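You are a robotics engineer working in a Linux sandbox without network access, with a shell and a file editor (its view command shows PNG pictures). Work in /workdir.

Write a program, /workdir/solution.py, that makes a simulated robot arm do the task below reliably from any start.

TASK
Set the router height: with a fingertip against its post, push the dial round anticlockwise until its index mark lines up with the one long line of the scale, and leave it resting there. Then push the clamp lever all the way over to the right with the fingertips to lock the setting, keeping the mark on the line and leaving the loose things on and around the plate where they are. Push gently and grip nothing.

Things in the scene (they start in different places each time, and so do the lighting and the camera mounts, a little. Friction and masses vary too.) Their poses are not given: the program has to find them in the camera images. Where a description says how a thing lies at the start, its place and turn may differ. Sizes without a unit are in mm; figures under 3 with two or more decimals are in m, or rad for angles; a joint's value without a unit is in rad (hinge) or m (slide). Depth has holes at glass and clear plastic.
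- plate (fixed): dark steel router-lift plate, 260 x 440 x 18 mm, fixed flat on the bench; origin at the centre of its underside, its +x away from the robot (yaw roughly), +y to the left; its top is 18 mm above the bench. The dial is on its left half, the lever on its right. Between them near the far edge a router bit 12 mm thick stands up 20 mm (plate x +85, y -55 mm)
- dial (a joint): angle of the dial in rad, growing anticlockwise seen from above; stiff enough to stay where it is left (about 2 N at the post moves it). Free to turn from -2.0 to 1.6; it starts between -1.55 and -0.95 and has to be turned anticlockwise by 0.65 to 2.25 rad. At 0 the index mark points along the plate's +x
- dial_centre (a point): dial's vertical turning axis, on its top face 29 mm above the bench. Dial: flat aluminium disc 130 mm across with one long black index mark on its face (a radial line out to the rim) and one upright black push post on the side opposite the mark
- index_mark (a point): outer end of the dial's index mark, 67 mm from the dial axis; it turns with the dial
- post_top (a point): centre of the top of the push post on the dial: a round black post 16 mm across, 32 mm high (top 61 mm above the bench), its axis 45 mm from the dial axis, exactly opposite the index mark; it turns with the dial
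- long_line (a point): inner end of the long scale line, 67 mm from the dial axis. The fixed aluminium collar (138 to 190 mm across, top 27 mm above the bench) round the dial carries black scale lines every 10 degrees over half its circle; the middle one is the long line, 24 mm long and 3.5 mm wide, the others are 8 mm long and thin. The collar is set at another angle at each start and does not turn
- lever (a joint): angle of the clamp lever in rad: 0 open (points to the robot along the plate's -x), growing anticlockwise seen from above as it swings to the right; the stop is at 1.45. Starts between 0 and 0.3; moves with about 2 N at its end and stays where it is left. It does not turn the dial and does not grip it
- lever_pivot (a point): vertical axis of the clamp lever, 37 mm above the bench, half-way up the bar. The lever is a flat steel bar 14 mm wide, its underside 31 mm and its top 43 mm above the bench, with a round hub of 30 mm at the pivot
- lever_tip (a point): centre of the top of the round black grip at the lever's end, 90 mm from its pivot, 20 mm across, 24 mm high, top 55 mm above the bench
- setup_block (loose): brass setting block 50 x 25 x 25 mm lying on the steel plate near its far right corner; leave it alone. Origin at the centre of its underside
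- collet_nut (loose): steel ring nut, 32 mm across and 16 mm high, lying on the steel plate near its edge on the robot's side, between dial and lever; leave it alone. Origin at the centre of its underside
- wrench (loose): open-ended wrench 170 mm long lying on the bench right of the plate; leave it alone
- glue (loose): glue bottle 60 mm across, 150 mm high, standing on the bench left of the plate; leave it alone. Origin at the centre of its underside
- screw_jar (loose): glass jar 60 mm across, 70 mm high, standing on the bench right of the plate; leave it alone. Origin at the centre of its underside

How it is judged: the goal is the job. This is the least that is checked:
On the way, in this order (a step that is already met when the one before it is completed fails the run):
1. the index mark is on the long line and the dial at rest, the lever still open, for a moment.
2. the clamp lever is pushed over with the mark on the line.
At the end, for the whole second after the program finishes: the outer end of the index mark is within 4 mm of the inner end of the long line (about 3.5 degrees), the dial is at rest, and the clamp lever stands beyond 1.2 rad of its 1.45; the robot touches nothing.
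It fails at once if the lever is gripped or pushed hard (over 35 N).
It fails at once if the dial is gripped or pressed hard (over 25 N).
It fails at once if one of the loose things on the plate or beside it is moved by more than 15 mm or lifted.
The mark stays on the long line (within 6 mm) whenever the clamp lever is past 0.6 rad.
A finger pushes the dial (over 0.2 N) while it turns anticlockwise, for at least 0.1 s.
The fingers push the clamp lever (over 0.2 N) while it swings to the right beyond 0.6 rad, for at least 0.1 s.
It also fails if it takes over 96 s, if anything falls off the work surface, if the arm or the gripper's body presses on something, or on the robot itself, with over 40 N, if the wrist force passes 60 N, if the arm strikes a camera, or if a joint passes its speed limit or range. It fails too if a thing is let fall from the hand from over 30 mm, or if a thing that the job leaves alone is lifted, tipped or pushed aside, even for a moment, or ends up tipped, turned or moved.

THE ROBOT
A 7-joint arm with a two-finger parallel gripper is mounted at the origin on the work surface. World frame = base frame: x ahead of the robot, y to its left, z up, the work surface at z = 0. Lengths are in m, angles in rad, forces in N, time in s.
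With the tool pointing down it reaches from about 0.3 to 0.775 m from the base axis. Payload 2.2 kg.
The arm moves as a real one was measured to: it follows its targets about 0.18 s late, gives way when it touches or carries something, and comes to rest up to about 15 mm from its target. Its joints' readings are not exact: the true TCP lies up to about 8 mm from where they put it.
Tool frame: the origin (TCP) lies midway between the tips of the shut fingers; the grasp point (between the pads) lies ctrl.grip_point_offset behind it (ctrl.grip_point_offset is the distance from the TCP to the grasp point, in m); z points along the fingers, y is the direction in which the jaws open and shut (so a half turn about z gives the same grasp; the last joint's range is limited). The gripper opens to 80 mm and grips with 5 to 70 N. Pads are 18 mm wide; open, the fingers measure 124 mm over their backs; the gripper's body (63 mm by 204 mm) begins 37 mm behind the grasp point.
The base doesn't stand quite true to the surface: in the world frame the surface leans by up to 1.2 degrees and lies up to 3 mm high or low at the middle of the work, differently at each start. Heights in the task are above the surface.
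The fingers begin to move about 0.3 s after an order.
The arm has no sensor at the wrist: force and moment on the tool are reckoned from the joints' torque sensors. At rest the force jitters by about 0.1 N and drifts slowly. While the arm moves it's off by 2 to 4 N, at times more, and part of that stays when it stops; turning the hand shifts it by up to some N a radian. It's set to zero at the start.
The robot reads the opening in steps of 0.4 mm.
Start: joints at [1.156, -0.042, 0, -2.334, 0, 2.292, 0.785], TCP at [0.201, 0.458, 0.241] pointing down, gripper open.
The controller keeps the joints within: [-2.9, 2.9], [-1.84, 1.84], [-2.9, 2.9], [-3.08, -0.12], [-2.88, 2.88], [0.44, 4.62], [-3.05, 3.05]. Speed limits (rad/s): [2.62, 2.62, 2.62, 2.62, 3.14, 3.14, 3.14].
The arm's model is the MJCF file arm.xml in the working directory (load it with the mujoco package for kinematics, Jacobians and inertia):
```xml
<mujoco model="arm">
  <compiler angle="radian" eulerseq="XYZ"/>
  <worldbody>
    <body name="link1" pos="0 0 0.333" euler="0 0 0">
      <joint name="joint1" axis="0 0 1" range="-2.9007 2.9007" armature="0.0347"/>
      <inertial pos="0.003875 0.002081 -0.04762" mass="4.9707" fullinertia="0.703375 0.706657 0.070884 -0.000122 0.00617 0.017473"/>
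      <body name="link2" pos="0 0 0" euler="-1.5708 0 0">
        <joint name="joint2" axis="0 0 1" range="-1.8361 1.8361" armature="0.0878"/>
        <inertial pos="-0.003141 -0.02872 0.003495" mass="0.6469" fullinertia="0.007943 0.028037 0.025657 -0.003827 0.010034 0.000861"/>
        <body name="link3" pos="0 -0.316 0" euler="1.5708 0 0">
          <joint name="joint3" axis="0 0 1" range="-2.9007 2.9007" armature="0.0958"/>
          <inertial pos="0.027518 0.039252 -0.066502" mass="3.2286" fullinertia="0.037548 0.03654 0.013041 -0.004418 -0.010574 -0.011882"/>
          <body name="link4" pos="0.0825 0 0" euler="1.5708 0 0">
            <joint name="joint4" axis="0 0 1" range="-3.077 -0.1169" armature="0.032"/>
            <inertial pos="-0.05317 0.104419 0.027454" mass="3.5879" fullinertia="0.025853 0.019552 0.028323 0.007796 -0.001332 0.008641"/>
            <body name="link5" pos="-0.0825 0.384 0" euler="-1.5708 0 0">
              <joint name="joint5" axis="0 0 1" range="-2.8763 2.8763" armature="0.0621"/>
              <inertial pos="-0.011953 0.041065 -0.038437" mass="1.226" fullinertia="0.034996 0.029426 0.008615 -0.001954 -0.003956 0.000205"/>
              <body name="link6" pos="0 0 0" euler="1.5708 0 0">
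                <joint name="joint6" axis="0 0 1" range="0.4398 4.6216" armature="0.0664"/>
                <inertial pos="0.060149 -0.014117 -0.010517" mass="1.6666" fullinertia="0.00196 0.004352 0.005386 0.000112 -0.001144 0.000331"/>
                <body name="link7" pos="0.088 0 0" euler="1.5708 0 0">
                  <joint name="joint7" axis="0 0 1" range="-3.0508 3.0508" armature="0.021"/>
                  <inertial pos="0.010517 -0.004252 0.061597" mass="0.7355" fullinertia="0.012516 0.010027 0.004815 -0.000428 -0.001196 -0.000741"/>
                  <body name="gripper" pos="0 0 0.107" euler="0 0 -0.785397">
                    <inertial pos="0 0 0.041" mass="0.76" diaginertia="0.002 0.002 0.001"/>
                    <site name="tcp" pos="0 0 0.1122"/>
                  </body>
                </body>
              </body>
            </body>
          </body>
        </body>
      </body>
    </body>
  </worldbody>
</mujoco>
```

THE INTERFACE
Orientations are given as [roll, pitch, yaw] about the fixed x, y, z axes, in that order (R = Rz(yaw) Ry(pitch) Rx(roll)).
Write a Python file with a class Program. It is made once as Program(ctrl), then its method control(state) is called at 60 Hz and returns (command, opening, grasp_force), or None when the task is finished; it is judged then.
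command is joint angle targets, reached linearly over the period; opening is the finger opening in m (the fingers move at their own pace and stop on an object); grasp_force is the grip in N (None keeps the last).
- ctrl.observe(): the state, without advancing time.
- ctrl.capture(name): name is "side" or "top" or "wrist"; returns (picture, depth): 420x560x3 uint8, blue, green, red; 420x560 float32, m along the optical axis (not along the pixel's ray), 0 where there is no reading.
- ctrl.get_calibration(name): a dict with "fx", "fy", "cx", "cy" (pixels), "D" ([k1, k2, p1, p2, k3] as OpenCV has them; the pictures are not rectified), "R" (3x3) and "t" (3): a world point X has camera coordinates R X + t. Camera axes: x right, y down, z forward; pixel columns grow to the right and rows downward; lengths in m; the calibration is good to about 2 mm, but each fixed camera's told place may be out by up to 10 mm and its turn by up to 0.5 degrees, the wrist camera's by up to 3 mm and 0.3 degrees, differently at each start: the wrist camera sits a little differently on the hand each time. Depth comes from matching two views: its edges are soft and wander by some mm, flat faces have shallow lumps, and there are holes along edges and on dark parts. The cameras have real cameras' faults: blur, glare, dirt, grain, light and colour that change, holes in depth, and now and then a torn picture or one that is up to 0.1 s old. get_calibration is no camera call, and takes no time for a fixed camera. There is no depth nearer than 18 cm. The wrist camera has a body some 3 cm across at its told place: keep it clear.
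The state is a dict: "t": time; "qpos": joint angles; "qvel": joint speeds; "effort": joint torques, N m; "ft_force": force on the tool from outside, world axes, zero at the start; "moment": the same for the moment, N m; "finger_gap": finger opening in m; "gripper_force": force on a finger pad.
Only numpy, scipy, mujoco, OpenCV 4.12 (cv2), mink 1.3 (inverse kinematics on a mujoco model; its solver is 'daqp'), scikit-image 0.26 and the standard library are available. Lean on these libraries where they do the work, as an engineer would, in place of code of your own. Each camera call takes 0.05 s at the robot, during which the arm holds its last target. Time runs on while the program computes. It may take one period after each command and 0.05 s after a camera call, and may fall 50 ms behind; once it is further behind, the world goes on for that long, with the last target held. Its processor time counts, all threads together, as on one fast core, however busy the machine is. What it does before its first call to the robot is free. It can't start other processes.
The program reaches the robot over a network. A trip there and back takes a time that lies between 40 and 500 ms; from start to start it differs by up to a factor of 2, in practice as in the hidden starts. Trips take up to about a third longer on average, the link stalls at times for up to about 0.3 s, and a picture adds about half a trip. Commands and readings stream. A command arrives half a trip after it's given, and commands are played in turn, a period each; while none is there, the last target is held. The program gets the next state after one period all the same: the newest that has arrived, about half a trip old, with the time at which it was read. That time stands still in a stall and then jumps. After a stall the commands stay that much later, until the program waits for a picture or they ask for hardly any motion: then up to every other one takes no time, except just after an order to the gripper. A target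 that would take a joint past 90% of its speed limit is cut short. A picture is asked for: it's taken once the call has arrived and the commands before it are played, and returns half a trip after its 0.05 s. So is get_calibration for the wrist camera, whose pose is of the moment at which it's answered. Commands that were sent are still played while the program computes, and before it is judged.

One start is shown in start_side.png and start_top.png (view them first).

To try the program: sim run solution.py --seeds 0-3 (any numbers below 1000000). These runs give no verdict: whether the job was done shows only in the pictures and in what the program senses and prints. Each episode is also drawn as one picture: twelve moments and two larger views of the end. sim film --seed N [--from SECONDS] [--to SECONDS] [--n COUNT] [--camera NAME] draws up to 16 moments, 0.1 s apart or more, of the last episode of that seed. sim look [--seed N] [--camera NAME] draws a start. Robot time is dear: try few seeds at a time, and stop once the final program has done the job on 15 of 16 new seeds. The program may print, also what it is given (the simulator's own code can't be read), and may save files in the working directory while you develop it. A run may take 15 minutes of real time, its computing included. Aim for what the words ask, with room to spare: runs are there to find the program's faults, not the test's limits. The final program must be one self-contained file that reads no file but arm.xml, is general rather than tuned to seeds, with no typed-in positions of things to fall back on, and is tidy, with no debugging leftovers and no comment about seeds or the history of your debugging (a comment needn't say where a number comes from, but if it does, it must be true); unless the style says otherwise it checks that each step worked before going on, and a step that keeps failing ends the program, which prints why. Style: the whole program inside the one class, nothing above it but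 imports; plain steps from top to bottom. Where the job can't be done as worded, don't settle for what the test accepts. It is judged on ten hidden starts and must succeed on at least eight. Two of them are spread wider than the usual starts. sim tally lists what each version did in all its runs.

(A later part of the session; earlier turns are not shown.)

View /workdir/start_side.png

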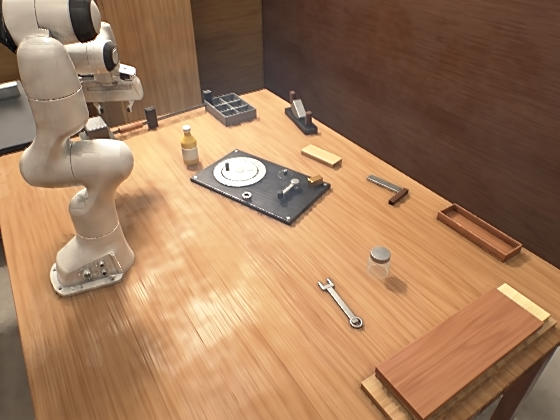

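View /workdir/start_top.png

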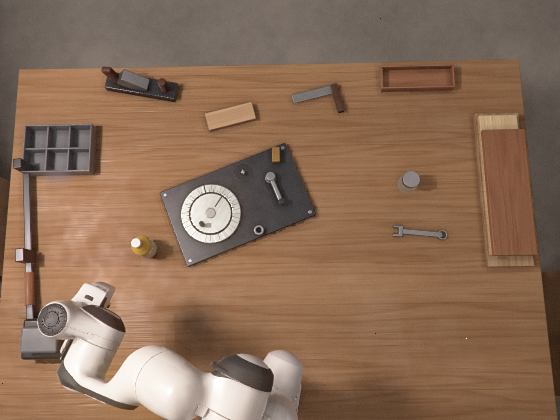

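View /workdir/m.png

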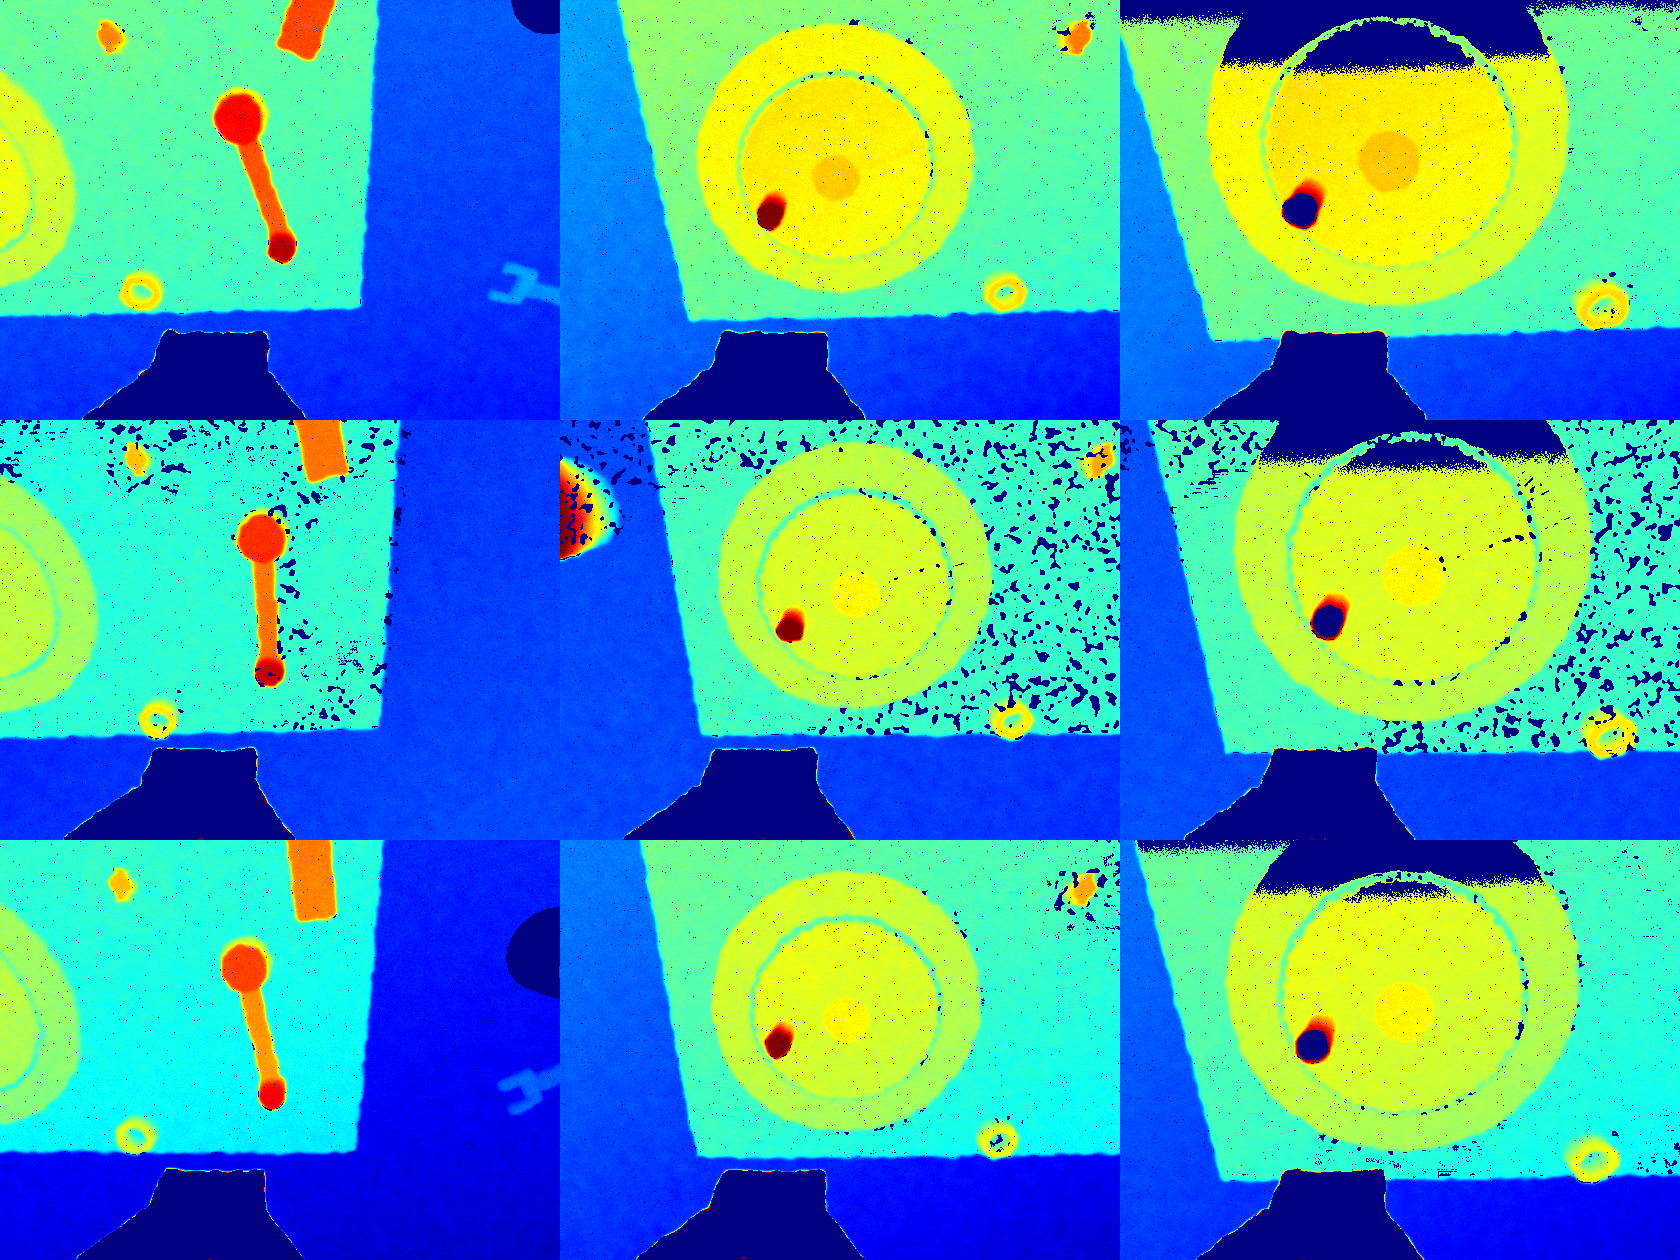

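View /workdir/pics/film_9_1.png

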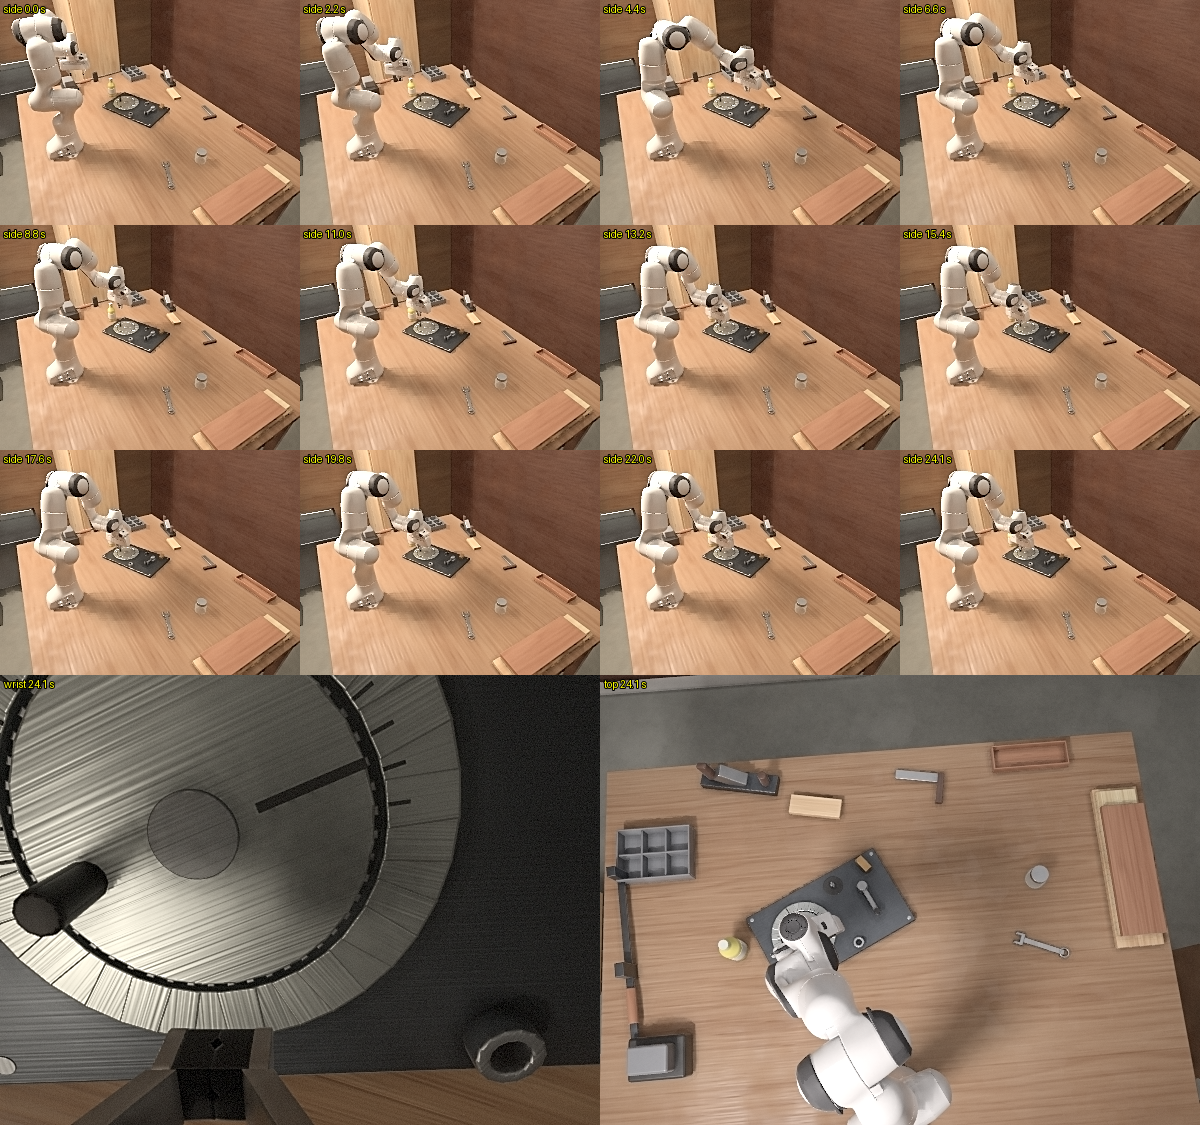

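```bash
cd /workdir; for s in $(seq 10 39); do sim look --seed $s --camera top; done | awk '{print $2}' > looks.txt; python -c "
import cv2,numpy as np
a=[cv2.imread(l.strip())[70:340,70:450] for l in open('looks.txt')]
cv2.imwrite('m.png',np.vstack([np.hstack(a[i:i+5]) for i in range(0,30,5)]))"; sim tally
```

View /workdir/m.png

```text
version 1, grab.py: 6 runs, on seeds 0-5; peak wrist force 0 N, highest fall 0 mm, largest shift of a thing to be left alone 0 mm
version 2, ex.py: 3 runs, on seeds 0-2; peak wrist force 1 N, highest fall 0 mm, largest shift of a thing to be left alone 0 mm
The program as it stands hasn't run.
```

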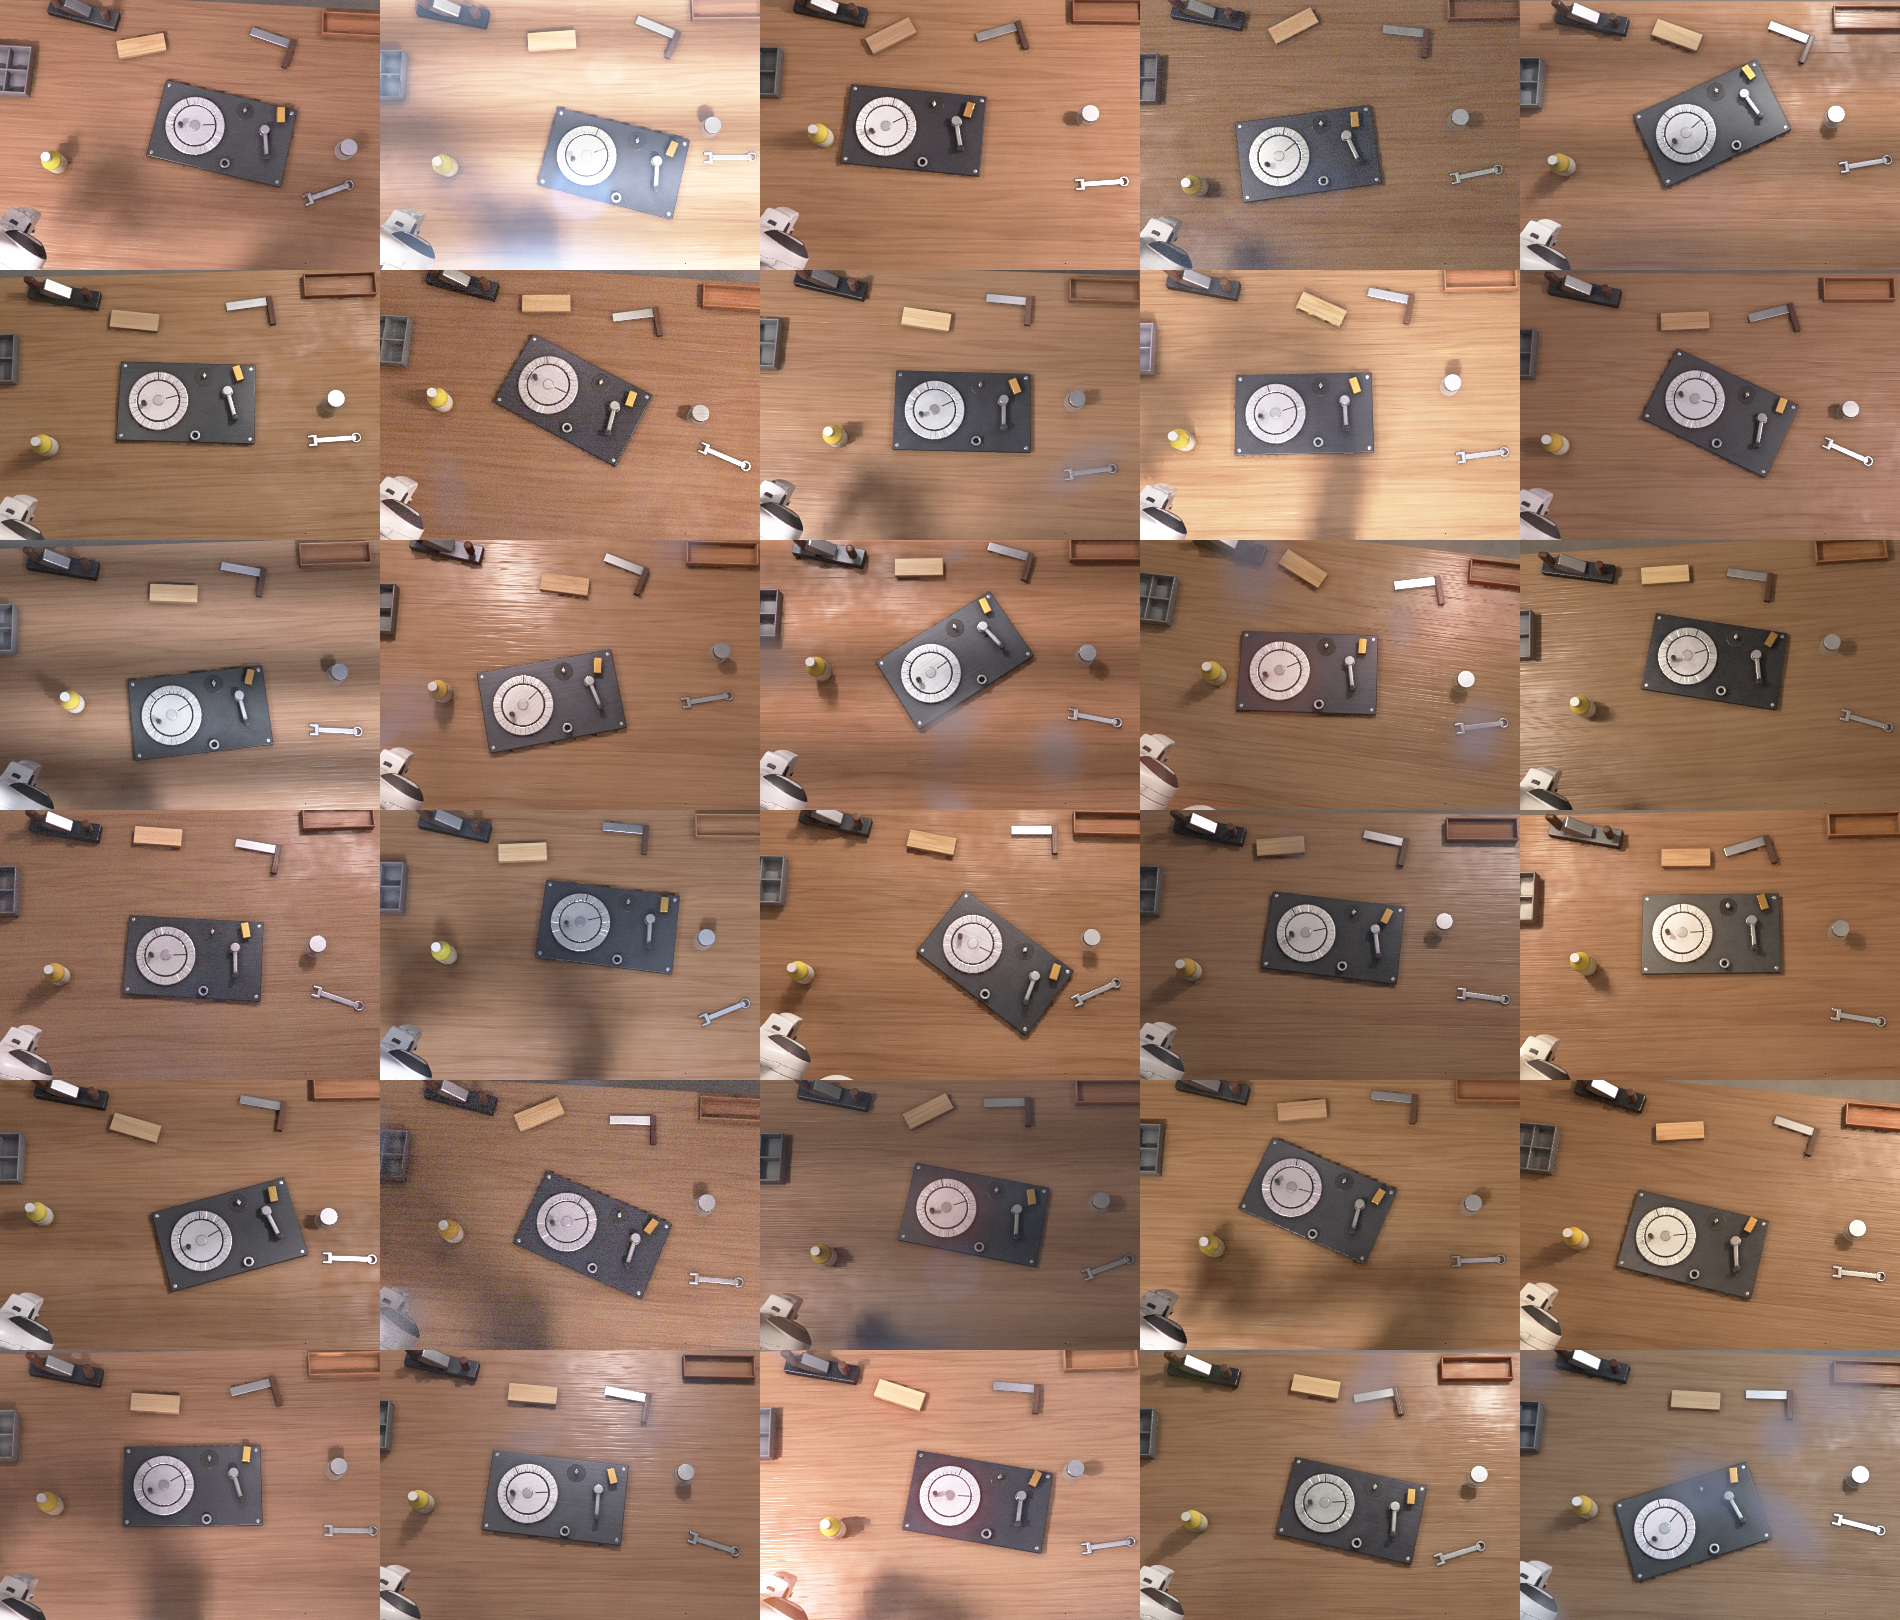

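```bash
cd /workdir; cat > solution.py <<'E'
from collections import deque

import cv2
import mink
import mujoco
import numpy as np
from scipy import ndimage, optimize, stats


class Program:
    """Turns the router dial to the long line, then pushes the clamp lever over.

    A pose is [x, y, z, yaw] of the tool pointing down; the wrist camera is on its yaw side.
    Post and lever grip are both pushed round their axes with the back of one shut finger.
    Angles are world bearings: the dial's is that of its mark, the lever's runs from tip to pivot.
    """

    RATE = 60

    # Sizes, and heights above the bench (m).
    PLATE_HALF, PLATE_TOP = (0.130, 0.220), 0.018
    COLLAR_RADIUS, COLLAR_TOP = 0.095, 0.027
    GAP_RADIUS, DIAL_TOP = 0.067, 0.029
    POST_ARM, POST_RADIUS, POST_TOP = 0.045, 0.008, 0.061
    LEVER_ARM, GRIP_RADIUS, HUB_RADIUS, BAR_HALF = 0.090, 0.010, 0.015, 0.007
    FINGER_BACK = 0.014      # from the TCP to the back of a shut fingertip
    STANDOFF = 0.011         # room beside a knob when the finger comes down or goes up
    PUSH_HEIGHT, HOVER_HEIGHT, LOOK_HEIGHT = 0.043, 0.078, 0.190

    # Angles (rad).
    LEVER_STOP, LEVER_LOCKED = 1.45, 1.35
    DIAL_AIM, DIAL_ACCEPT = 0.008, 0.030

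    class Failure(Exception):
        """A step did not work."""

    def __init__(self, ctrl):
        self.ctrl = ctrl
        self.model = mujoco.MjModel.from_xml_path("arm.xml")
        self.data = mujoco.MjData(self.model)
        self.ik = mink.Configuration(self.model)
        self.limits = [mink.ConfigurationLimit(self.model)]
        self.reach = mink.FrameTask("tcp", "site", position_cost=1.0, orientation_cost=0.5)
        self.elbow_up = mink.PostureTask(self.model, cost=[0, 0, 0.02, 0, 0, 0, 0])
        self.elbow_up.set_target(np.zeros(7))
        self.path = deque(maxlen=int(0.6 * self.RATE))   # wanted positions the arm may still trail
        self.trim = np.zeros(3)                          # offset that makes up for sag and friction
        self.bench = np.zeros(3)                         # bench plane: z = a x + b y + c
        self.steps = self.run()

    def control(self, state):
        self.state = state
        joints = next(self.steps, None)
        return None if joints is None else (joints, 0.0, 10.0)

    # ------------------------------------------------------------------ the job

    def run(self):
        self.ik.update(self.state["qpos"])
        self.pose = self.measured_pose()
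        try:
            self.find_plate()
            yield from self.set_dial()
            yield from self.lock_lever()
            yield from self.check_setting()
        except self.Failure as why:
            print(f"Stopped: {why}.")
            yield from self.rise()

    def set_dial(self):
        centre, mark, line = yield from self.look(self.dial_guess, self.read_dial)
        for _ in range(3):
            print(f"Turning the dial by {line - mark:+.3f} rad.")
            try:
                yield from self.turn_dial(centre, mark, line)
            except self.Failure as why:
                print(f"Turn broken off: {why}.")
            yield from self.rise()
            centre, mark, line = yield from self.look(centre, self.read_dial)
            if abs(line - mark) < self.DIAL_ACCEPT:
                print(f"Mark set, {(mark - line) * self.GAP_RADIUS * 1000:+.1f} mm from the line.")
                return
        raise self.Failure("the mark would not come to rest on the long line")

    def turn_dial(self, centre, mark, line):
        """Push the post most of the way, then close in by steps, watching the mark."""
        sense = np.sign(line - mark)
        side = sense * (self.POST_RADIUS + self.FINGER_BACK)

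        def finger(angle, room=0.0):
            return self.beside(centre, self.POST_ARM, angle, side + sense * room)

        angle = line - sense * 0.15
        start = min(mark, angle) if sense > 0 else max(mark, angle)
        yield from self.come_down(finger(start, self.STANDOFF))
        try:
            yield from self.move(finger(start), speed=0.015, force_limit=12)
            yield from self.swing(finger, start, angle, self.POST_ARM, speed=0.016)
            for _ in range(8):
                yield from self.settle(0.0015, limit=1.5)
                expected = max(angle, mark) if sense > 0 else min(angle, mark)
                left = sense * (line - self.read_mark(centre, expected))
                if left < self.DIAL_AIM:
                    break
                step = sense * (0.75 * left if left > 0.04 else left)
                yield from self.swing(finger, angle, angle + step, self.POST_ARM, speed=0.008)
                angle += step
        except self.Failure:
            yield from self.back_off(sense)
            raise
        yield from self.back_off(sense)

    def lock_lever(self):
        right_half = self.plate_centre + self.turned([0, -0.6 * self.PLATE_HALF[1]], self.plate_yaw)
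        pivot, angle = yield from self.look(right_half, self.read_lever)
        for _ in range(3):
            print(f"Pushing the lever from {angle - self.plate_yaw:.2f} rad.")
            try:
                yield from self.push_lever(pivot, angle)
            except self.Failure as why:
                print(f"Push broken off: {why}.")
            yield from self.rise()
            pivot, angle = yield from self.look(right_half, self.read_lever)
            if angle - self.plate_yaw > self.LEVER_LOCKED:
                print(f"Lever locked at {angle - self.plate_yaw:.2f} rad.")
                return
        raise self.Failure("the lever would not go over")

    def push_lever(self, pivot, start):
        """Swing the lever to just short of its stop, then creep on until the stop is felt."""
        def finger(angle, room=0.0):
            return self.beside(pivot, self.LEVER_ARM, angle, self.GRIP_RADIUS + self.FINGER_BACK + room)

        stop = self.plate_yaw + self.LEVER_STOP
        near = max(start, stop - 0.12)
        yield from self.come_down(finger(start, self.STANDOFF))
        try:
            yield from self.move(finger(start), speed=0.015, force_limit=12)
            yield from self.swing(finger, start, near, self.LEVER_ARM, speed=0.024)
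            yield from self.hold(0.4)
            against, before = self.turned([0, 1], stop), self.state["ft_force"][:2].copy()
            for angle in np.arange(near, stop + 0.2, 0.007 / self.LEVER_ARM / self.RATE):
                yield self.command(finger(angle), correct=False)
                if (self.state["ft_force"][:2] - before) @ against > 4:
                    break
        except self.Failure:
            yield from self.back_off(1)
            raise
        yield from self.back_off(1)

    def check_setting(self):
        _, mark, line = yield from self.look(self.dial_guess, self.read_dial)
        off = f"{(mark - line) * self.GAP_RADIUS * 1000:+.1f} mm from the line"
        if abs(mark - line) > 1.5 * self.DIAL_ACCEPT:
            raise self.Failure(f"after locking, the mark is {off}")
        print(f"Done: lever locked, mark {off}.")

    def look(self, spot, read):
        """Read the scene from above a spot; two pictures must agree, else shift to dodge glare."""
        for x, y, turn in [(0, 0, 0), (0.02, -0.04, 0.3), (0.02, 0.04, -0.3), (-0.02, 0, 0)]:
            above = spot + self.turned([0.015 + x, 0.02 + y], self.plate_yaw)
            yield from self.move([*above, self.LOOK_HEIGHT, self.plate_yaw + turn], speed=0.18)
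            yield from self.wait_still()
            readings = []
            for _ in range(3):
                reading = read(self.picture("wrist"))
                yield from self.hold(0.05)
                if reading is None:
                    continue
                for other in readings:
                    if (np.linalg.norm(reading[0] - other[0]) < 0.003
                            and np.allclose(reading[1:], other[1:], rtol=0, atol=0.02)):
                        return [(a + b) / 2 for a, b in zip(reading, other)]
                readings.append(reading)
        raise self.Failure(f"{read.__name__} got no clear reading from four viewpoints")

    # ------------------------------------------------------------------ moving

    def beside(self, axis, arm, angle, side):
        """Pose at pushing height, `side` to the left of a knob that stands `arm` behind an axis."""
        xy = axis + self.turned([-arm, side], angle)
        bearing = np.arctan2(xy[1], xy[0])
        yaw = np.clip(angle, bearing - 2.1, bearing + 3.6)   # the range of the last joint
        return np.r_[self.at_height(xy, self.PUSH_HEIGHT), yaw]

    def come_down(self, pose):
        yield from self.move(pose + [0, 0, self.HOVER_HEIGHT - self.PUSH_HEIGHT, 0], speed=0.10)
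        yield from self.settle(0.002, limit=2.5)
        yield from self.move(pose, speed=0.025, force_limit=9)
        yield from self.settle(0.002, limit=1.5)

    def back_off(self, sense):
        away = self.turned([0, sense * self.STANDOFF], self.pose[3])
        yield from self.move(self.pose + [*away, 0, 0], speed=0.02)
        yield from self.settle(0.006, limit=1.5)

    def rise(self):
        clear = self.at_height(self.pose[:2], self.HOVER_HEIGHT + 0.025)[2]
        if self.pose[2] < clear:
            yield from self.move([*self.pose[:2], clear, self.pose[3]], speed=0.07)

    def move(self, goal, speed, force_limit=np.inf):
        start, change = self.pose, np.asarray(goal) - self.pose
        seconds = max(np.linalg.norm(change[:3]) / speed, abs(change[3]) / 0.9, 0.5)
        yield from self.follow(lambda u: start + u * change, seconds, force_limit)

    def swing(self, finger, start, end, arm, speed):
        seconds = max(abs(end - start) * arm / speed, 0.3)
        yield from self.follow(lambda u: finger(start + u * (end - start)), seconds, 14)

    def follow(self, curve, seconds, force_limit):
        """Run along curve(0..1) with a soft start and end; give up if the force rises too far."""
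        before = np.array(self.state["ft_force"])
        pace = np.sin(np.linspace(0, np.pi, int(seconds * self.RATE) + 2)[1:-1])
        pace = np.minimum(pace, 1.5 / seconds)
        forces = deque([before] * 5, maxlen=5)
        for u in np.cumsum(pace) / pace.sum():
            yield self.command(curve(u))
            forces.append(self.state["ft_force"])
            if np.linalg.norm(np.mean(forces, axis=0) - before) > force_limit:
                raise self.Failure("the finger met too much resistance")

    def hold(self, seconds):
        for _ in range(int(seconds * self.RATE)):
            yield self.command(self.pose, correct=False)

    def wait_still(self):
        yield from self.hold(0.4)
        for _ in range(20):
            if np.abs(self.state["qvel"]).max() < 0.01:
                return
            yield from self.hold(0.1)

    def settle(self, tolerance, limit):
        """Let the trim draw the arm to the wanted pose, for at most `limit` seconds."""
        for tick in range(int(limit * self.RATE)):
            yield self.command(self.pose)
            if (tick > 0.4 * self.RATE and np.abs(self.state["qvel"]).max() < 0.01
                    and np.linalg.norm((self.measured_pose() - self.pose)[:3]) < tolerance):
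                return

    def command(self, pose, correct=True):
        """Joint targets for a pose. The trim integrates the arm's distance from the recent path."""
        self.pose = np.array(pose, float)
        self.path.append(self.pose[:3])
        if correct:
            errors = np.array(self.path) - self.measured_pose()[:3]
            error = errors[np.linalg.norm(errors, axis=1).argmin()]
            self.trim = np.clip(self.trim + 1.8 / self.RATE * np.clip(error, -0.006, 0.006), -0.018, 0.018)
        down = mink.SO3.from_rpy_radians(np.pi, 0, self.pose[3])
        self.reach.set_target(mink.SE3.from_rotation_and_translation(down, self.pose[:3] + self.trim))
        for _ in range(2):
            change = mink.solve_ik(self.ik, [self.reach, self.elbow_up], 1.0, "daqp", 1e-6, limits=self.limits)
            self.ik.integrate_inplace(change, 1.0)
        return self.ik.q

    def measured_pose(self):
        self.data.qpos[:] = self.state["qpos"]
        mujoco.mj_kinematics(self.model, self.data)
        axes = self.data.site_xmat[0]
        return np.r_[self.data.site_xpos[0], np.arctan2(axes[3], axes[0])]

    # ------------------------------------------------------------------ seeing

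    def find_plate(self):
        """Top camera: the dial is a bright ringed disc, the plate a dark rectangle round it."""
        cell = 0.004
        for _ in range(4):
            view = self.picture("top")
            xy = self.grid([0.55, 0.05], 0.62, cell)
            disc = np.linalg.norm(self.grid([0, 0], 0.112, cell), axis=-1)
            disc = (disc < self.COLLAR_RADIUS) - 0.6 * (abs(disc - self.GAP_RADIUS) < 0.003)
            dial_score, dial = self.match(self.sample(view, view["image"][..., 0], xy, self.COLLAR_TOP), xy, disc)

            xy = self.grid(dial, 0.42, cell)
            red = np.log(self.sample(view, view["image"][..., 2], xy, self.PLATE_TOP) + 10)
            local = self.grid([0, 0], 0.28, cell)

            def outline(yaw):
                outside = (abs(self.turned(local, -yaw)) - self.PLATE_HALF).max(axis=-1)
                return self.balanced(np.clip(outside / cell, -1, 1) * (abs(outside) < 0.016))

            contrast, centre, yaw = self.match_turned(red, xy, outline, np.arange(-1.1, 1.11, 0.05))
            x, y = self.turned(dial - centre, -yaw)
            if dial_score > 0.6 and contrast > 0.12 and abs(x) < 0.04 and 0.04 < y < 0.13:
                self.dial_guess, self.plate_centre, self.plate_yaw = dial, centre, yaw
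                return
        raise self.Failure("the top camera does not show the plate with its dial")

    def read_dial(self, view):
        """Wrist camera from above: the dial's centre and the bearings of mark and long line."""
        points = self.level_bench(view)
        if points is None:
            return None
        cell = 0.0005
        xy = self.grid(self.dial_guess, 0.115, cell)
        shade = self.sample(view, view["shade"], xy, (self.DIAL_TOP + self.COLLAR_TOP) / 2)
        off = abs(np.linalg.norm(self.grid([0, 0], 0.075, cell), axis=-1) - self.GAP_RADIUS - 0.0005)
        ring = self.balanced(1.0 * (off < 0.0055) - 2.0 * (off < 0.002))
        contrast, centre = self.match(shade, xy, ring, cv2.TM_CCORR)

        post = points[(points[:, 2] > self.POST_TOP - 0.012)
                      & (np.linalg.norm(points[:, :2] - centre, axis=1) < self.GAP_RADIUS), :2]
        around = self.plate_yaw + np.arange(-2.1, 1.7, 0.01)
        mark = self.find_line(view, centre, around, (0.027, 0.061), self.DIAL_TOP)
        line = self.find_line(view, centre, around, (0.078, 0.089), self.COLLAR_TOP)
        if contrast < 0.1 or mark is None or line is None:
            return None
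        opposite = centre - self.turned([self.POST_ARM, 0], mark)
        if len(post) > 50 and np.linalg.norm(np.median(post, axis=0) - opposite) > self.POST_RADIUS:
            return None
        return centre, mark, line

    def read_mark(self, centre, expected):
        """Wrist camera while pushing: only the mark's inner half shows, so take its direction."""
        for _ in range(3):
            traced = self.trace_line(self.picture("wrist"), centre, expected, (0.026, 0.050), 0.014, self.DIAL_TOP)
            if traced is not None:
                return traced[1]
        raise self.Failure("the mark is not seen opposite the finger")

    def read_lever(self, view):
        """Wrist depth from above: the lever's pivot and angle, from the outline of what stands high."""
        points = self.level_bench(view)
        if points is None:
            return None
        cell = 0.0015
        xy = self.grid(self.plate_centre + self.turned([0, -0.13], self.plate_yaw), 0.19, cell)
        index = np.round((points[:, :2] - xy[0, 0]) / cell).astype(int)
        inside = ((index >= 0) & (index < len(xy))).all(axis=1)
        high = np.full(xy.shape[:2], -1.0, np.float32)
        np.maximum.at(high, tuple(index[inside].T), points[inside, 2] > 0.034)
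        high[high < 0] = 0.3   # no depth here: probably a shadow or a dark patch
        local = self.grid([0, 0], 0.11, cell)

        def outline(angle):
            x, y = np.moveaxis(self.turned(local, -angle), -1, 0)
            outside = np.min([np.hypot(x, y) - self.HUB_RADIUS,
                              np.hypot(x + self.LEVER_ARM, y) - self.GRIP_RADIUS,
                              np.hypot(x - np.clip(x, -self.LEVER_ARM, 0), y) - self.BAR_HALF], axis=0)
            return self.balanced(-np.clip(outside / cell, -1, 1) * (outside < 0.007))

        fit, pivot, angle = self.match_turned(high, xy, outline, self.plate_yaw + np.arange(-0.2, 1.7, 0.08))
        return (pivot, angle) if fit > 0.6 else None

    def level_bench(self, view):
        """Fit the bench plane to the plate's top; return the depth points as x, y, height."""
        rows, columns = np.nonzero(view["depth"] > 0)
        if len(rows) < 10000:
            return None
        rays = cv2.undistortPoints(np.c_[columns, rows].astype(float)[:, None], view["K"], view["D"])[:, 0]
        points = (np.c_[rays, np.ones(len(rays))] * view["depth"][rows, columns, None] - view["t"]) @ view["R"]
        few = points[::23]
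        on_plate = (abs(self.turned(few[:, :2] - self.plate_centre, -self.plate_yaw)) + 0.015 < self.PLATE_HALF)
        few = few[on_plate.all(axis=1)
                  & (np.linalg.norm(few[:, :2] - self.dial_guess, axis=1) > self.COLLAR_RADIUS + 0.02)]
        if len(few) < 200:
            return None
        basis, z = np.c_[few[:, :2], np.ones(len(few))], few[:, 2] - self.PLATE_TOP
        bench = optimize.least_squares(lambda p: basis @ p - z, [0, 0, np.median(z)], jac=lambda p: basis.copy(),
                                       loss="cauchy", f_scale=0.001).x
        if np.hypot(*bench[:2]) > 0.06 or np.median(abs(basis @ bench - z)) > 0.002:
            return None
        self.bench = bench
        points[:, 2] -= self.at_height(points[:, :2], 0)[:, 2]
        return points

    def find_line(self, view, centre, bearings, radii, height):
        """Bearing of the one broad black radial line between two radii, or None."""
        strip = np.stack(np.meshgrid(np.linspace(*radii, 12), np.arange(-10, 11) * 0.0005, indexing="ij"), axis=-1)
        xy = centre + np.array([self.turned(strip, bearing) for bearing in bearings])
        shade = self.sample(view, view["shade"], xy.reshape(len(bearings), -1, 2), height).reshape(xy.shape[:3])
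        flank = np.minimum(shade[..., :5].mean(axis=-1), shade[..., -5:].mean(axis=-1))
        darkness = np.median(flank - shade[..., 8:13].mean(axis=-1), axis=1)
        best = bearings[darkness.argmax()]
        if darkness.max() < max(0.08, 1.5 * darkness[abs(bearings - best) > 0.12].max()):
            return None
        traced = self.trace_line(view, centre, best, radii, 0.003, height)
        return None if traced is None else traced[0]

    def trace_line(self, view, centre, bearing, radii, spread, height):
        """Fit a black line lying within `spread` of a radius: its bearing and its direction, or None."""
        cell = 0.0002
        along, across = np.arange(*radii, 0.0005), np.arange(-spread - 0.005, spread + 0.005, cell)
        xy = centre + self.turned(np.stack(np.meshgrid(along, across, indexing="ij"), axis=-1), bearing)
        shade = self.sample(view, view["shade"], xy, height, outside=np.nan)
        whole = np.isfinite(shade).all(axis=1)
        if whole.sum() < 20:
            return None
        along, shade = along[whole], shade[whole]

        # In each row, the pair of a falling and a rising edge one line width apart.
        slope = ndimage.gaussian_filter(shade, (1, 2.5), order=(0, 1))
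        half = round(0.0018 / cell)
        ridge = np.sqrt(np.maximum(-slope[:, :-2 * half], 0) * np.maximum(slope[:, 2 * half:], 0))
        peak = ridge.argmax(axis=1)
        weight = ridge ** 2 * (abs(np.arange(ridge.shape[1]) - peak[:, None]) <= 5) + 1e-12
        offset = weight @ across[half:-half] / weight.sum(axis=1)

        tilt, shift = stats.siegelslopes(offset, along)
        good = abs(offset - tilt * along - shift) < 0.0003
        if good.mean() < 0.7 or np.median(ridge.max(axis=1)) < 0.01:
            return None
        tilt, shift = np.polyfit(along[good], offset[good], 1)
        return bearing + np.arctan(tilt + shift / along[good].mean()), bearing + np.arctan(tilt)

    def picture(self, name):
        image, depth = self.ctrl.capture(name)
        c = self.ctrl.get_calibration(name)
        image = image.astype(np.float32)
        return {"image": image, "shade": np.log(image.mean(axis=2) + 8), "depth": depth,
                "K": np.array([[c["fx"], 0, c["cx"]], [0, c["fy"], c["cy"]], [0, 0, 1]]),
                "D": np.array(c["D"], float), "R": np.array(c["R"], float), "t": np.array(c["t"], float)}

    def sample(self, view, channel, xy, height, outside=None):
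        """A picture's values at an array of places, all at one height above the bench."""
        points = self.at_height(xy, height).reshape(-1, 3) @ view["R"].T + view["t"]
        rays = points[:, :2] / points[:, 2:]
        r2 = (rays ** 2).sum(axis=1, keepdims=True)
        k1, k2, p1, p2, k3 = view["D"]
        rays = rays * (1 + r2 * (k1 + r2 * (k2 + r2 * k3)) + 2 * rays @ [[p2], [p1]]) + r2 * [p2, p1]
        pixels = (rays * view["K"].diagonal()[:2] + view["K"][:2, 2]).reshape(xy.shape).astype(np.float32)
        border = cv2.BORDER_REPLICATE if outside is None else cv2.BORDER_CONSTANT
        return cv2.remap(np.ascontiguousarray(channel), pixels, None, cv2.INTER_LINEAR,
                         borderMode=border, borderValue=outside or 0)

    def match_turned(self, picture, xy, template, angles):
        """Best score, place and angle of template(angle): a coarse search, then a fine one."""
        def best(candidates):
            return max(((*self.match(picture, xy, template(a), cv2.TM_CCORR), a) for a in candidates),
                       key=lambda found: found[0])

        return best(best(angles)[2] + (angles[1] - angles[0]) * np.linspace(-0.6, 0.6, 11))

    @staticmethod
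    def match(picture, xy, template, method=cv2.TM_CCOEFF_NORMED):
        """Best score of a template and the place of its middle, to a fraction of a cell."""
        score = cv2.matchTemplate(picture, template.astype(np.float32), method)
        i, j = np.unravel_index(score[1:-1, 1:-1].argmax(), np.subtract(score.shape, 2))
        near = score[i:i + 3, j:j + 3]
        shift = [(a - c) / (2 * (a - 2 * b + c) - 1e-9) for a, b, c in (near[:, 1], near[1])]
        middle = len(template) // 2 + 1
        return near[1, 1], xy[i + middle, j + middle] + np.clip(shift, -0.5, 0.5) * (xy[1, 1] - xy[0, 0])

    @staticmethod
    def balanced(template):
        """Scale a template so that it gives the mean under its plus part less that under its minus part."""
        plus, minus = np.maximum(template, 0), np.maximum(-template, 0)
        return plus / plus.sum() - minus / minus.sum()

    # ------------------------------------------------------------------ geometry

    def at_height(self, xy, height):
        z = xy @ self.bench[:2] + self.bench[2] + height
        return np.concatenate([xy, np.asarray(z)[..., None]], axis=-1)

    @staticmethod
    def grid(centre, half, cell):
        steps = np.arange(-round(half / cell), round(half / cell) + 1) * cell
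        return np.stack(np.meshgrid(steps, steps, indexing="ij"), axis=-1) + centre

    @staticmethod
    def turned(xy, angle):
        c, s = np.cos(angle), np.sin(angle)
        return np.asarray(xy) @ np.array([[c, s], [-s, c]])
E
cat > off.py <<'E'
import glob,pickle,time,numpy as np,cv2,solution
np.set_printoptions(precision=4,suppress=True,linewidth=170)
class C:
    def capture(s,n): return s.o[:2]
    def get_calibration(s,n): return s.o[2]
c=C()
def spy(P):
    m=P.match_turned
    def f(*a):
        r=m(*a); print('   score %.2f'%r[0],end=' '); return r
    P.match_turned=f
if __name__=='__main__':
  for f in sorted(glob.glob('d/e_*')):
    log,pics=pickle.load(open(f,'rb')); P=solution.Program(c); spy(P)
    t=time.process_time(); c.o=pics[0][1]; P.find_plate(); print(P.dial_guess,P.plate_centre,P.plate_yaw,time.process_time()-t)
    t=time.process_time(); c.o=pics[1][1]; r=P.read_lever(P.picture('w')); print(r,P.turned(r[0]-P.plate_centre,-P.plate_yaw),r[1]-P.plate_yaw,P.bench,time.process_time()-t)
    t=time.process_time(); c.o=pics[2][1]; r=P.read_dial(P.picture('w')); print(r,P.bench,time.process_time()-t)
    for k in (2,3,4):
        c.o=pics[k][1]; print(P.trace_line(P.picture('w'),r[0],r[1]+.1,(.026,.05),.014,.029))
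  cal=pics[0][1][2]
  for l in open('looks.txt'):
    P=solution.Program(c); spy(P); c.o=(cv2.imread(l.strip()),None,cal)
    try: P.find_plate(); print(P.plate_centre,'%.2f'%P.plate_yaw,P.turned(P.dial_guess-P.plate_centre,-P.plate_yaw))
    except Exception as e: print(e)
E
python off.py
```

```text
   score 0.36 [0.54   0.0215] [ 0.5357 -0.0733] -0.03199999999999914 2.1172379249999995
   score 0.87 (array([ 0.5722, -0.2004]), np.float64(0.2864000000000009)) [ 0.0406 -0.1259] 0.3184 [ 0.0129  0.0036 -0.0011] 2.6974622110000004
(array([0.5454, 0.0224]), np.float64(-1.2405511404588485), np.float64(0.41333289085024894)) [ 0.0173  0.0101 -0.0024] 1.3388405559999992
(np.float64(-1.241397946657666), np.float64(-1.2348708241257365))
(np.float64(-1.2464378304302444), np.float64(-1.2325098071719927))
(np.float64(-1.2534255578424065), np.float64(-1.231079695155383))
   score 0.43 [0.4624 0.2576] [0.5007 0.1731] 0.4380000000000013 1.1744700310000002
   score 0.88 (array([0.6021, 0.0644]), np.float64(0.48760000000000125)) [ 0.0457 -0.1414] 0.04959999999999998 [ 0.0001 -0.0047  0.003 ] 1.899328357
(array([0.4754, 0.25  ]), np.float64(-0.7631615116159224), np.float64(0.5656994348346879)) [0.0002 0.003  0.003 ] 2.077988199
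(np.float64(-0.7643247912865818), np.float64(-0.7550523509683826))
(np.float64(-0.7656874331501422), np.float64(-0.7529459920349643))
(np.float64(-0.7694942412337398), np.float64(-0.7522705532600703))
   score 0.64 [0.6271 0.0145] [ 0.5991 -0.0743] -0.28799999999999937 1.2467426669999995
   score 0.90 (array([ 0.5967, -0.2123]), np.float64(-0.06879999999999936)) [ 0.0369 -0.133 ] 0.2192 [ 0.0183 -0.0005 -0.0098] 1.9198991769999978
(array([0.6267, 0.0112]), np.float64(-1.6666795271415318), np.float64(-0.5246083067953208)) [ 0.0219  0.0056 -0.0098] 2.452989201000001
(np.float64(-1.6685033105213456), np.float64(-1.653719355297053))
(np.float64(-1.6869051073942831), np.float64(-1.652080785784325))
(np.float64(-1.7043050405273985), np.float64(-1.6498806114479039))
   score 0.44 [ 0.5748 -0.0676] -0.25 [-0.0024  0.0899]
   score 0.39 [ 0.4802 -0.1006] -0.26 [-0.0039  0.0847]
   score 0.55 [0.5834 0.1529] -0.11 [0.0021 0.0874]
   score 0.33 [0.5079 0.1003] 0.14 [0.0025 0.0954]
   score 0.35 [0.5975 0.0348] 0.42 [0.0078 0.08  ]
   score 0.42 [0.5717 0.0501] -0.03 [0.0053 0.0851]
   score 0.45 [0.5881 0.0312] -0.49 [0.0036 0.0851]
   score 0.62 [ 0.5456 -0.0054] -0.03 [0.0008 0.0902]
   score 0.48 [0.5406 0.1186] 0.02 [-0.0006  0.0891]
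   score 0.48 [0.5437 0.0075] -0.46 [0.0036 0.0852]
   score 0.46 [0.4487 0.0076] 0.12 [-0.0016  0.0842]
   score 0.37 [0.4756 0.0935] 0.20 [0.0121 0.0877]
   score 0.30 [0.6069 0.0144] 0.58 [0.0161 0.0878]
   score 0.28 [0.5677 0.1091] -0.05 [0.0088 0.0863]
   score 0.61 [0.6109 0.0183] -0.16 [0.0022 0.0913]
   score 0.46 [0.5198 0.0264] -0.06 [0.007 0.085]
   score 0.49 [ 0.6284 -0.0847] -0.13 [-0.0008  0.0877]
   score 0.45 [ 0.5067 -0.1036] -0.65 [0.0093 0.0913]
   score 0.50 [0.5869 0.028 ] -0.13 [0.008  0.0851]
   score 0.31 [0.5978 0.0236] 0.03 [0.0103 0.0999]
   score 0.45 [ 0.5028 -0.0796] 0.26 [0.0004 0.0808]
   score 0.47 [ 0.5077 -0.0357] -0.42 [-0.0013  0.0876]
   score 0.37 [ 0.5678 -0.0437] -0.20 [0.0023 0.0935]
   score 0.44 [0.6225 0.0747] -0.43 [-0.0047  0.0898]
   score 0.42 [0.4702 0.0937] -0.24 [0.008  0.0843]
   score 0.40 [0.5661 0.0287] 0.01 [-0.0011  0.089 ]
   score 0.33 [0.5165 0.0822] -0.12 [0.0126 0.0887]
   score 0.54 [ 0.514  -0.0544] -0.18 [0.0002 0.0913]
   score 0.51 [ 0.4826 -0.0316] -0.23 [0.0059 0.0859]
   score 0.30 [0.4438 0.0987] 0.31 [0.0064 0.0781]
```

```bash
cd /workdir; python - <<'E'
s=open('solution.py').read()
s=s.replace("(0.078, 0.089), self.COLLAR_TOP","(0.073, 0.089), self.COLLAR_TOP")
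s=s.replace("np.arctan(tilt + shift / along[good].mean())","np.arctan(tilt + shift / self.GAP_RADIUS)")
s=s.replace("its bearing and its direction, or None","its bearing at the rim and its direction, or None")
s=s.replace("        self.ctrl = ctrl\n","        cv2.setNumThreads(1)\n        self.ctrl = ctrl\n")
open('solution.py','w').write(s)
E
OMP_NUM_THREADS=1 OPENBLAS_NUM_THREADS=1 python -m cProfile -s tottime off.py | grep -v '^   score 0.[0-9]* \[ *0.[0-9]* *-\?0.[0-9]* *\] -\?0.[0-9][0-9] ' | head -50
```

```text
   score 0.36 [0.54   0.0215] [ 0.5357 -0.0733] -0.03199999999999914 0.508656419
   score 0.87 (array([ 0.5722, -0.2004]), np.float64(0.2864000000000009)) [ 0.0406 -0.1259] 0.3184 [ 0.0129  0.0036 -0.0011] 0.9801180729999999
(array([0.5454, 0.0224]), np.float64(-1.2385327403992668), np.float64(0.41263357230124414)) [ 0.0173  0.0101 -0.0024] 0.16870680800000004
(np.float64(-1.2385655532163995), np.float64(-1.2348546292456988))
(np.float64(-1.240410543156725), np.float64(-1.2325094266854073))
(np.float64(-1.2437656638571268), np.float64(-1.2310677997617223))
   score 0.43 [0.4624 0.2576] [0.5007 0.1731] 0.4380000000000013 0.4494794830000002
   score 0.88 (array([0.6021, 0.0644]), np.float64(0.48760000000000125)) [ 0.0457 -0.1414] 0.04959999999999998 [ 0.0001 -0.0047  0.003 ] 0.37305807899999976
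(array([0.4754, 0.25  ]), np.float64(-0.7604316558598523), np.float64(0.5638372680498687)) [0.0002 0.003  0.003 ] 0.18750074999999988
(np.float64(-0.7604020055283883), np.float64(-0.7552207969024647))
(np.float64(-0.7602064601064201), np.float64(-0.7530101859108115))
(np.float64(-0.7620155849547219), np.float64(-0.7522007716002567))
   score 0.64 [0.6271 0.0145] [ 0.5991 -0.0743] -0.28799999999999937 0.44092282500000035
   score 0.90 (array([ 0.5967, -0.2123]), np.float64(-0.06879999999999936)) [ 0.0369 -0.133 ] 0.2192 [ 0.0183 -0.0005 -0.0098] 0.6894854940000004
(array([0.6267, 0.0112]), np.float64(-1.662227618438735), np.float64(-0.5270001572771766)) [ 0.0219  0.0056 -0.0098] 0.3458876369999997
(np.float64(-1.6620956725399445), np.float64(-1.6537218474923268))
(np.float64(-1.671823453209762), np.float64(-1.6520305815852292))
(np.float64(-1.6808143726063676), np.float64(-1.6498916027276795))
         1262676 function calls (1235509 primitive calls) in 44.515 seconds

   Ordered by: internal time

   ncalls  tottime  percall  cumtime  percall filename:lineno(function)
     1989   12.920    0.006   12.920    0.006 {matchTemplate}
       90    8.114    0.090   11.675    0.130 solution.py:416(sample)
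     2393    4.428    0.002    4.428    0.002 {method 'astype' of 'numpy.ndarray' objects}
     7014    3.879    0.001    3.879    0.001 {method 'reduce' of 'numpy.ufunc' objects}
      165    2.774    0.017    2.775    0.017 shape_base.py:380(stack)
       96    2.419    0.025    2.419    0.025 solution.py:454(at_height)
       30    1.749    0.058    1.749    0.058 {imread}
       48    1.416    0.029    6.800    0.142 solution.py:408(picture)
      625    0.934    0.001    0.934    0.001 {method 'copy' of 'numpy.ndarray' objects}
        6    0.711    0.118    1.311    0.218 solution.py:347(level_bench)
      144    0.431    0.003    4.168    0.029 solution.py:458(grid)
     1848    0.425    0.000    2.545    0.001 solution.py:280(outline)
     1989    0.237    0.000   13.322    0.007 solution.py:436(match)
     1956    0.205    0.000    0.271    0.000 solution.py:446(balanced)
     4326    0.203    0.000    0.215    0.000 solution.py:463(turned)
       18    0.197    0.011    0.197    0.011 _index_tricks_impl.py:344(__getitem__)
      701    0.171    0.000    0.171    0.000 {built-in method marshal.loads}
  131/128    0.155    0.001    0.164    0.001 {built-in method _imp.create_dynamic}
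  131/110    0.113    0.001    0.198    0.002 {built-in method _imp.exec_dynamic}
     1320    0.113    0.000    0.113    0.000 {method 'read' of '_io.BufferedReader' objects}
      105    0.104    0.001    0.186    0.002 solution.py:337(outline)
    930/1    0.100    0.000   44.519   44.519 {built-in method builtins.exec}
        6    0.100    0.017    0.100    0.017 {undistortPoints}
     4047    0.099    0.000    0.099    0.000 _methods.py:98(_clip)
     3990    0.090    0.000    0.090    0.000 {built-in method builtins.abs}
       33    0.080    0.002    0.080    0.002 {built-in method mujoco._structs.from_xml_path}
        3    0.079    0.026    0.079    0.026 {built-in method _pickle.load}
```

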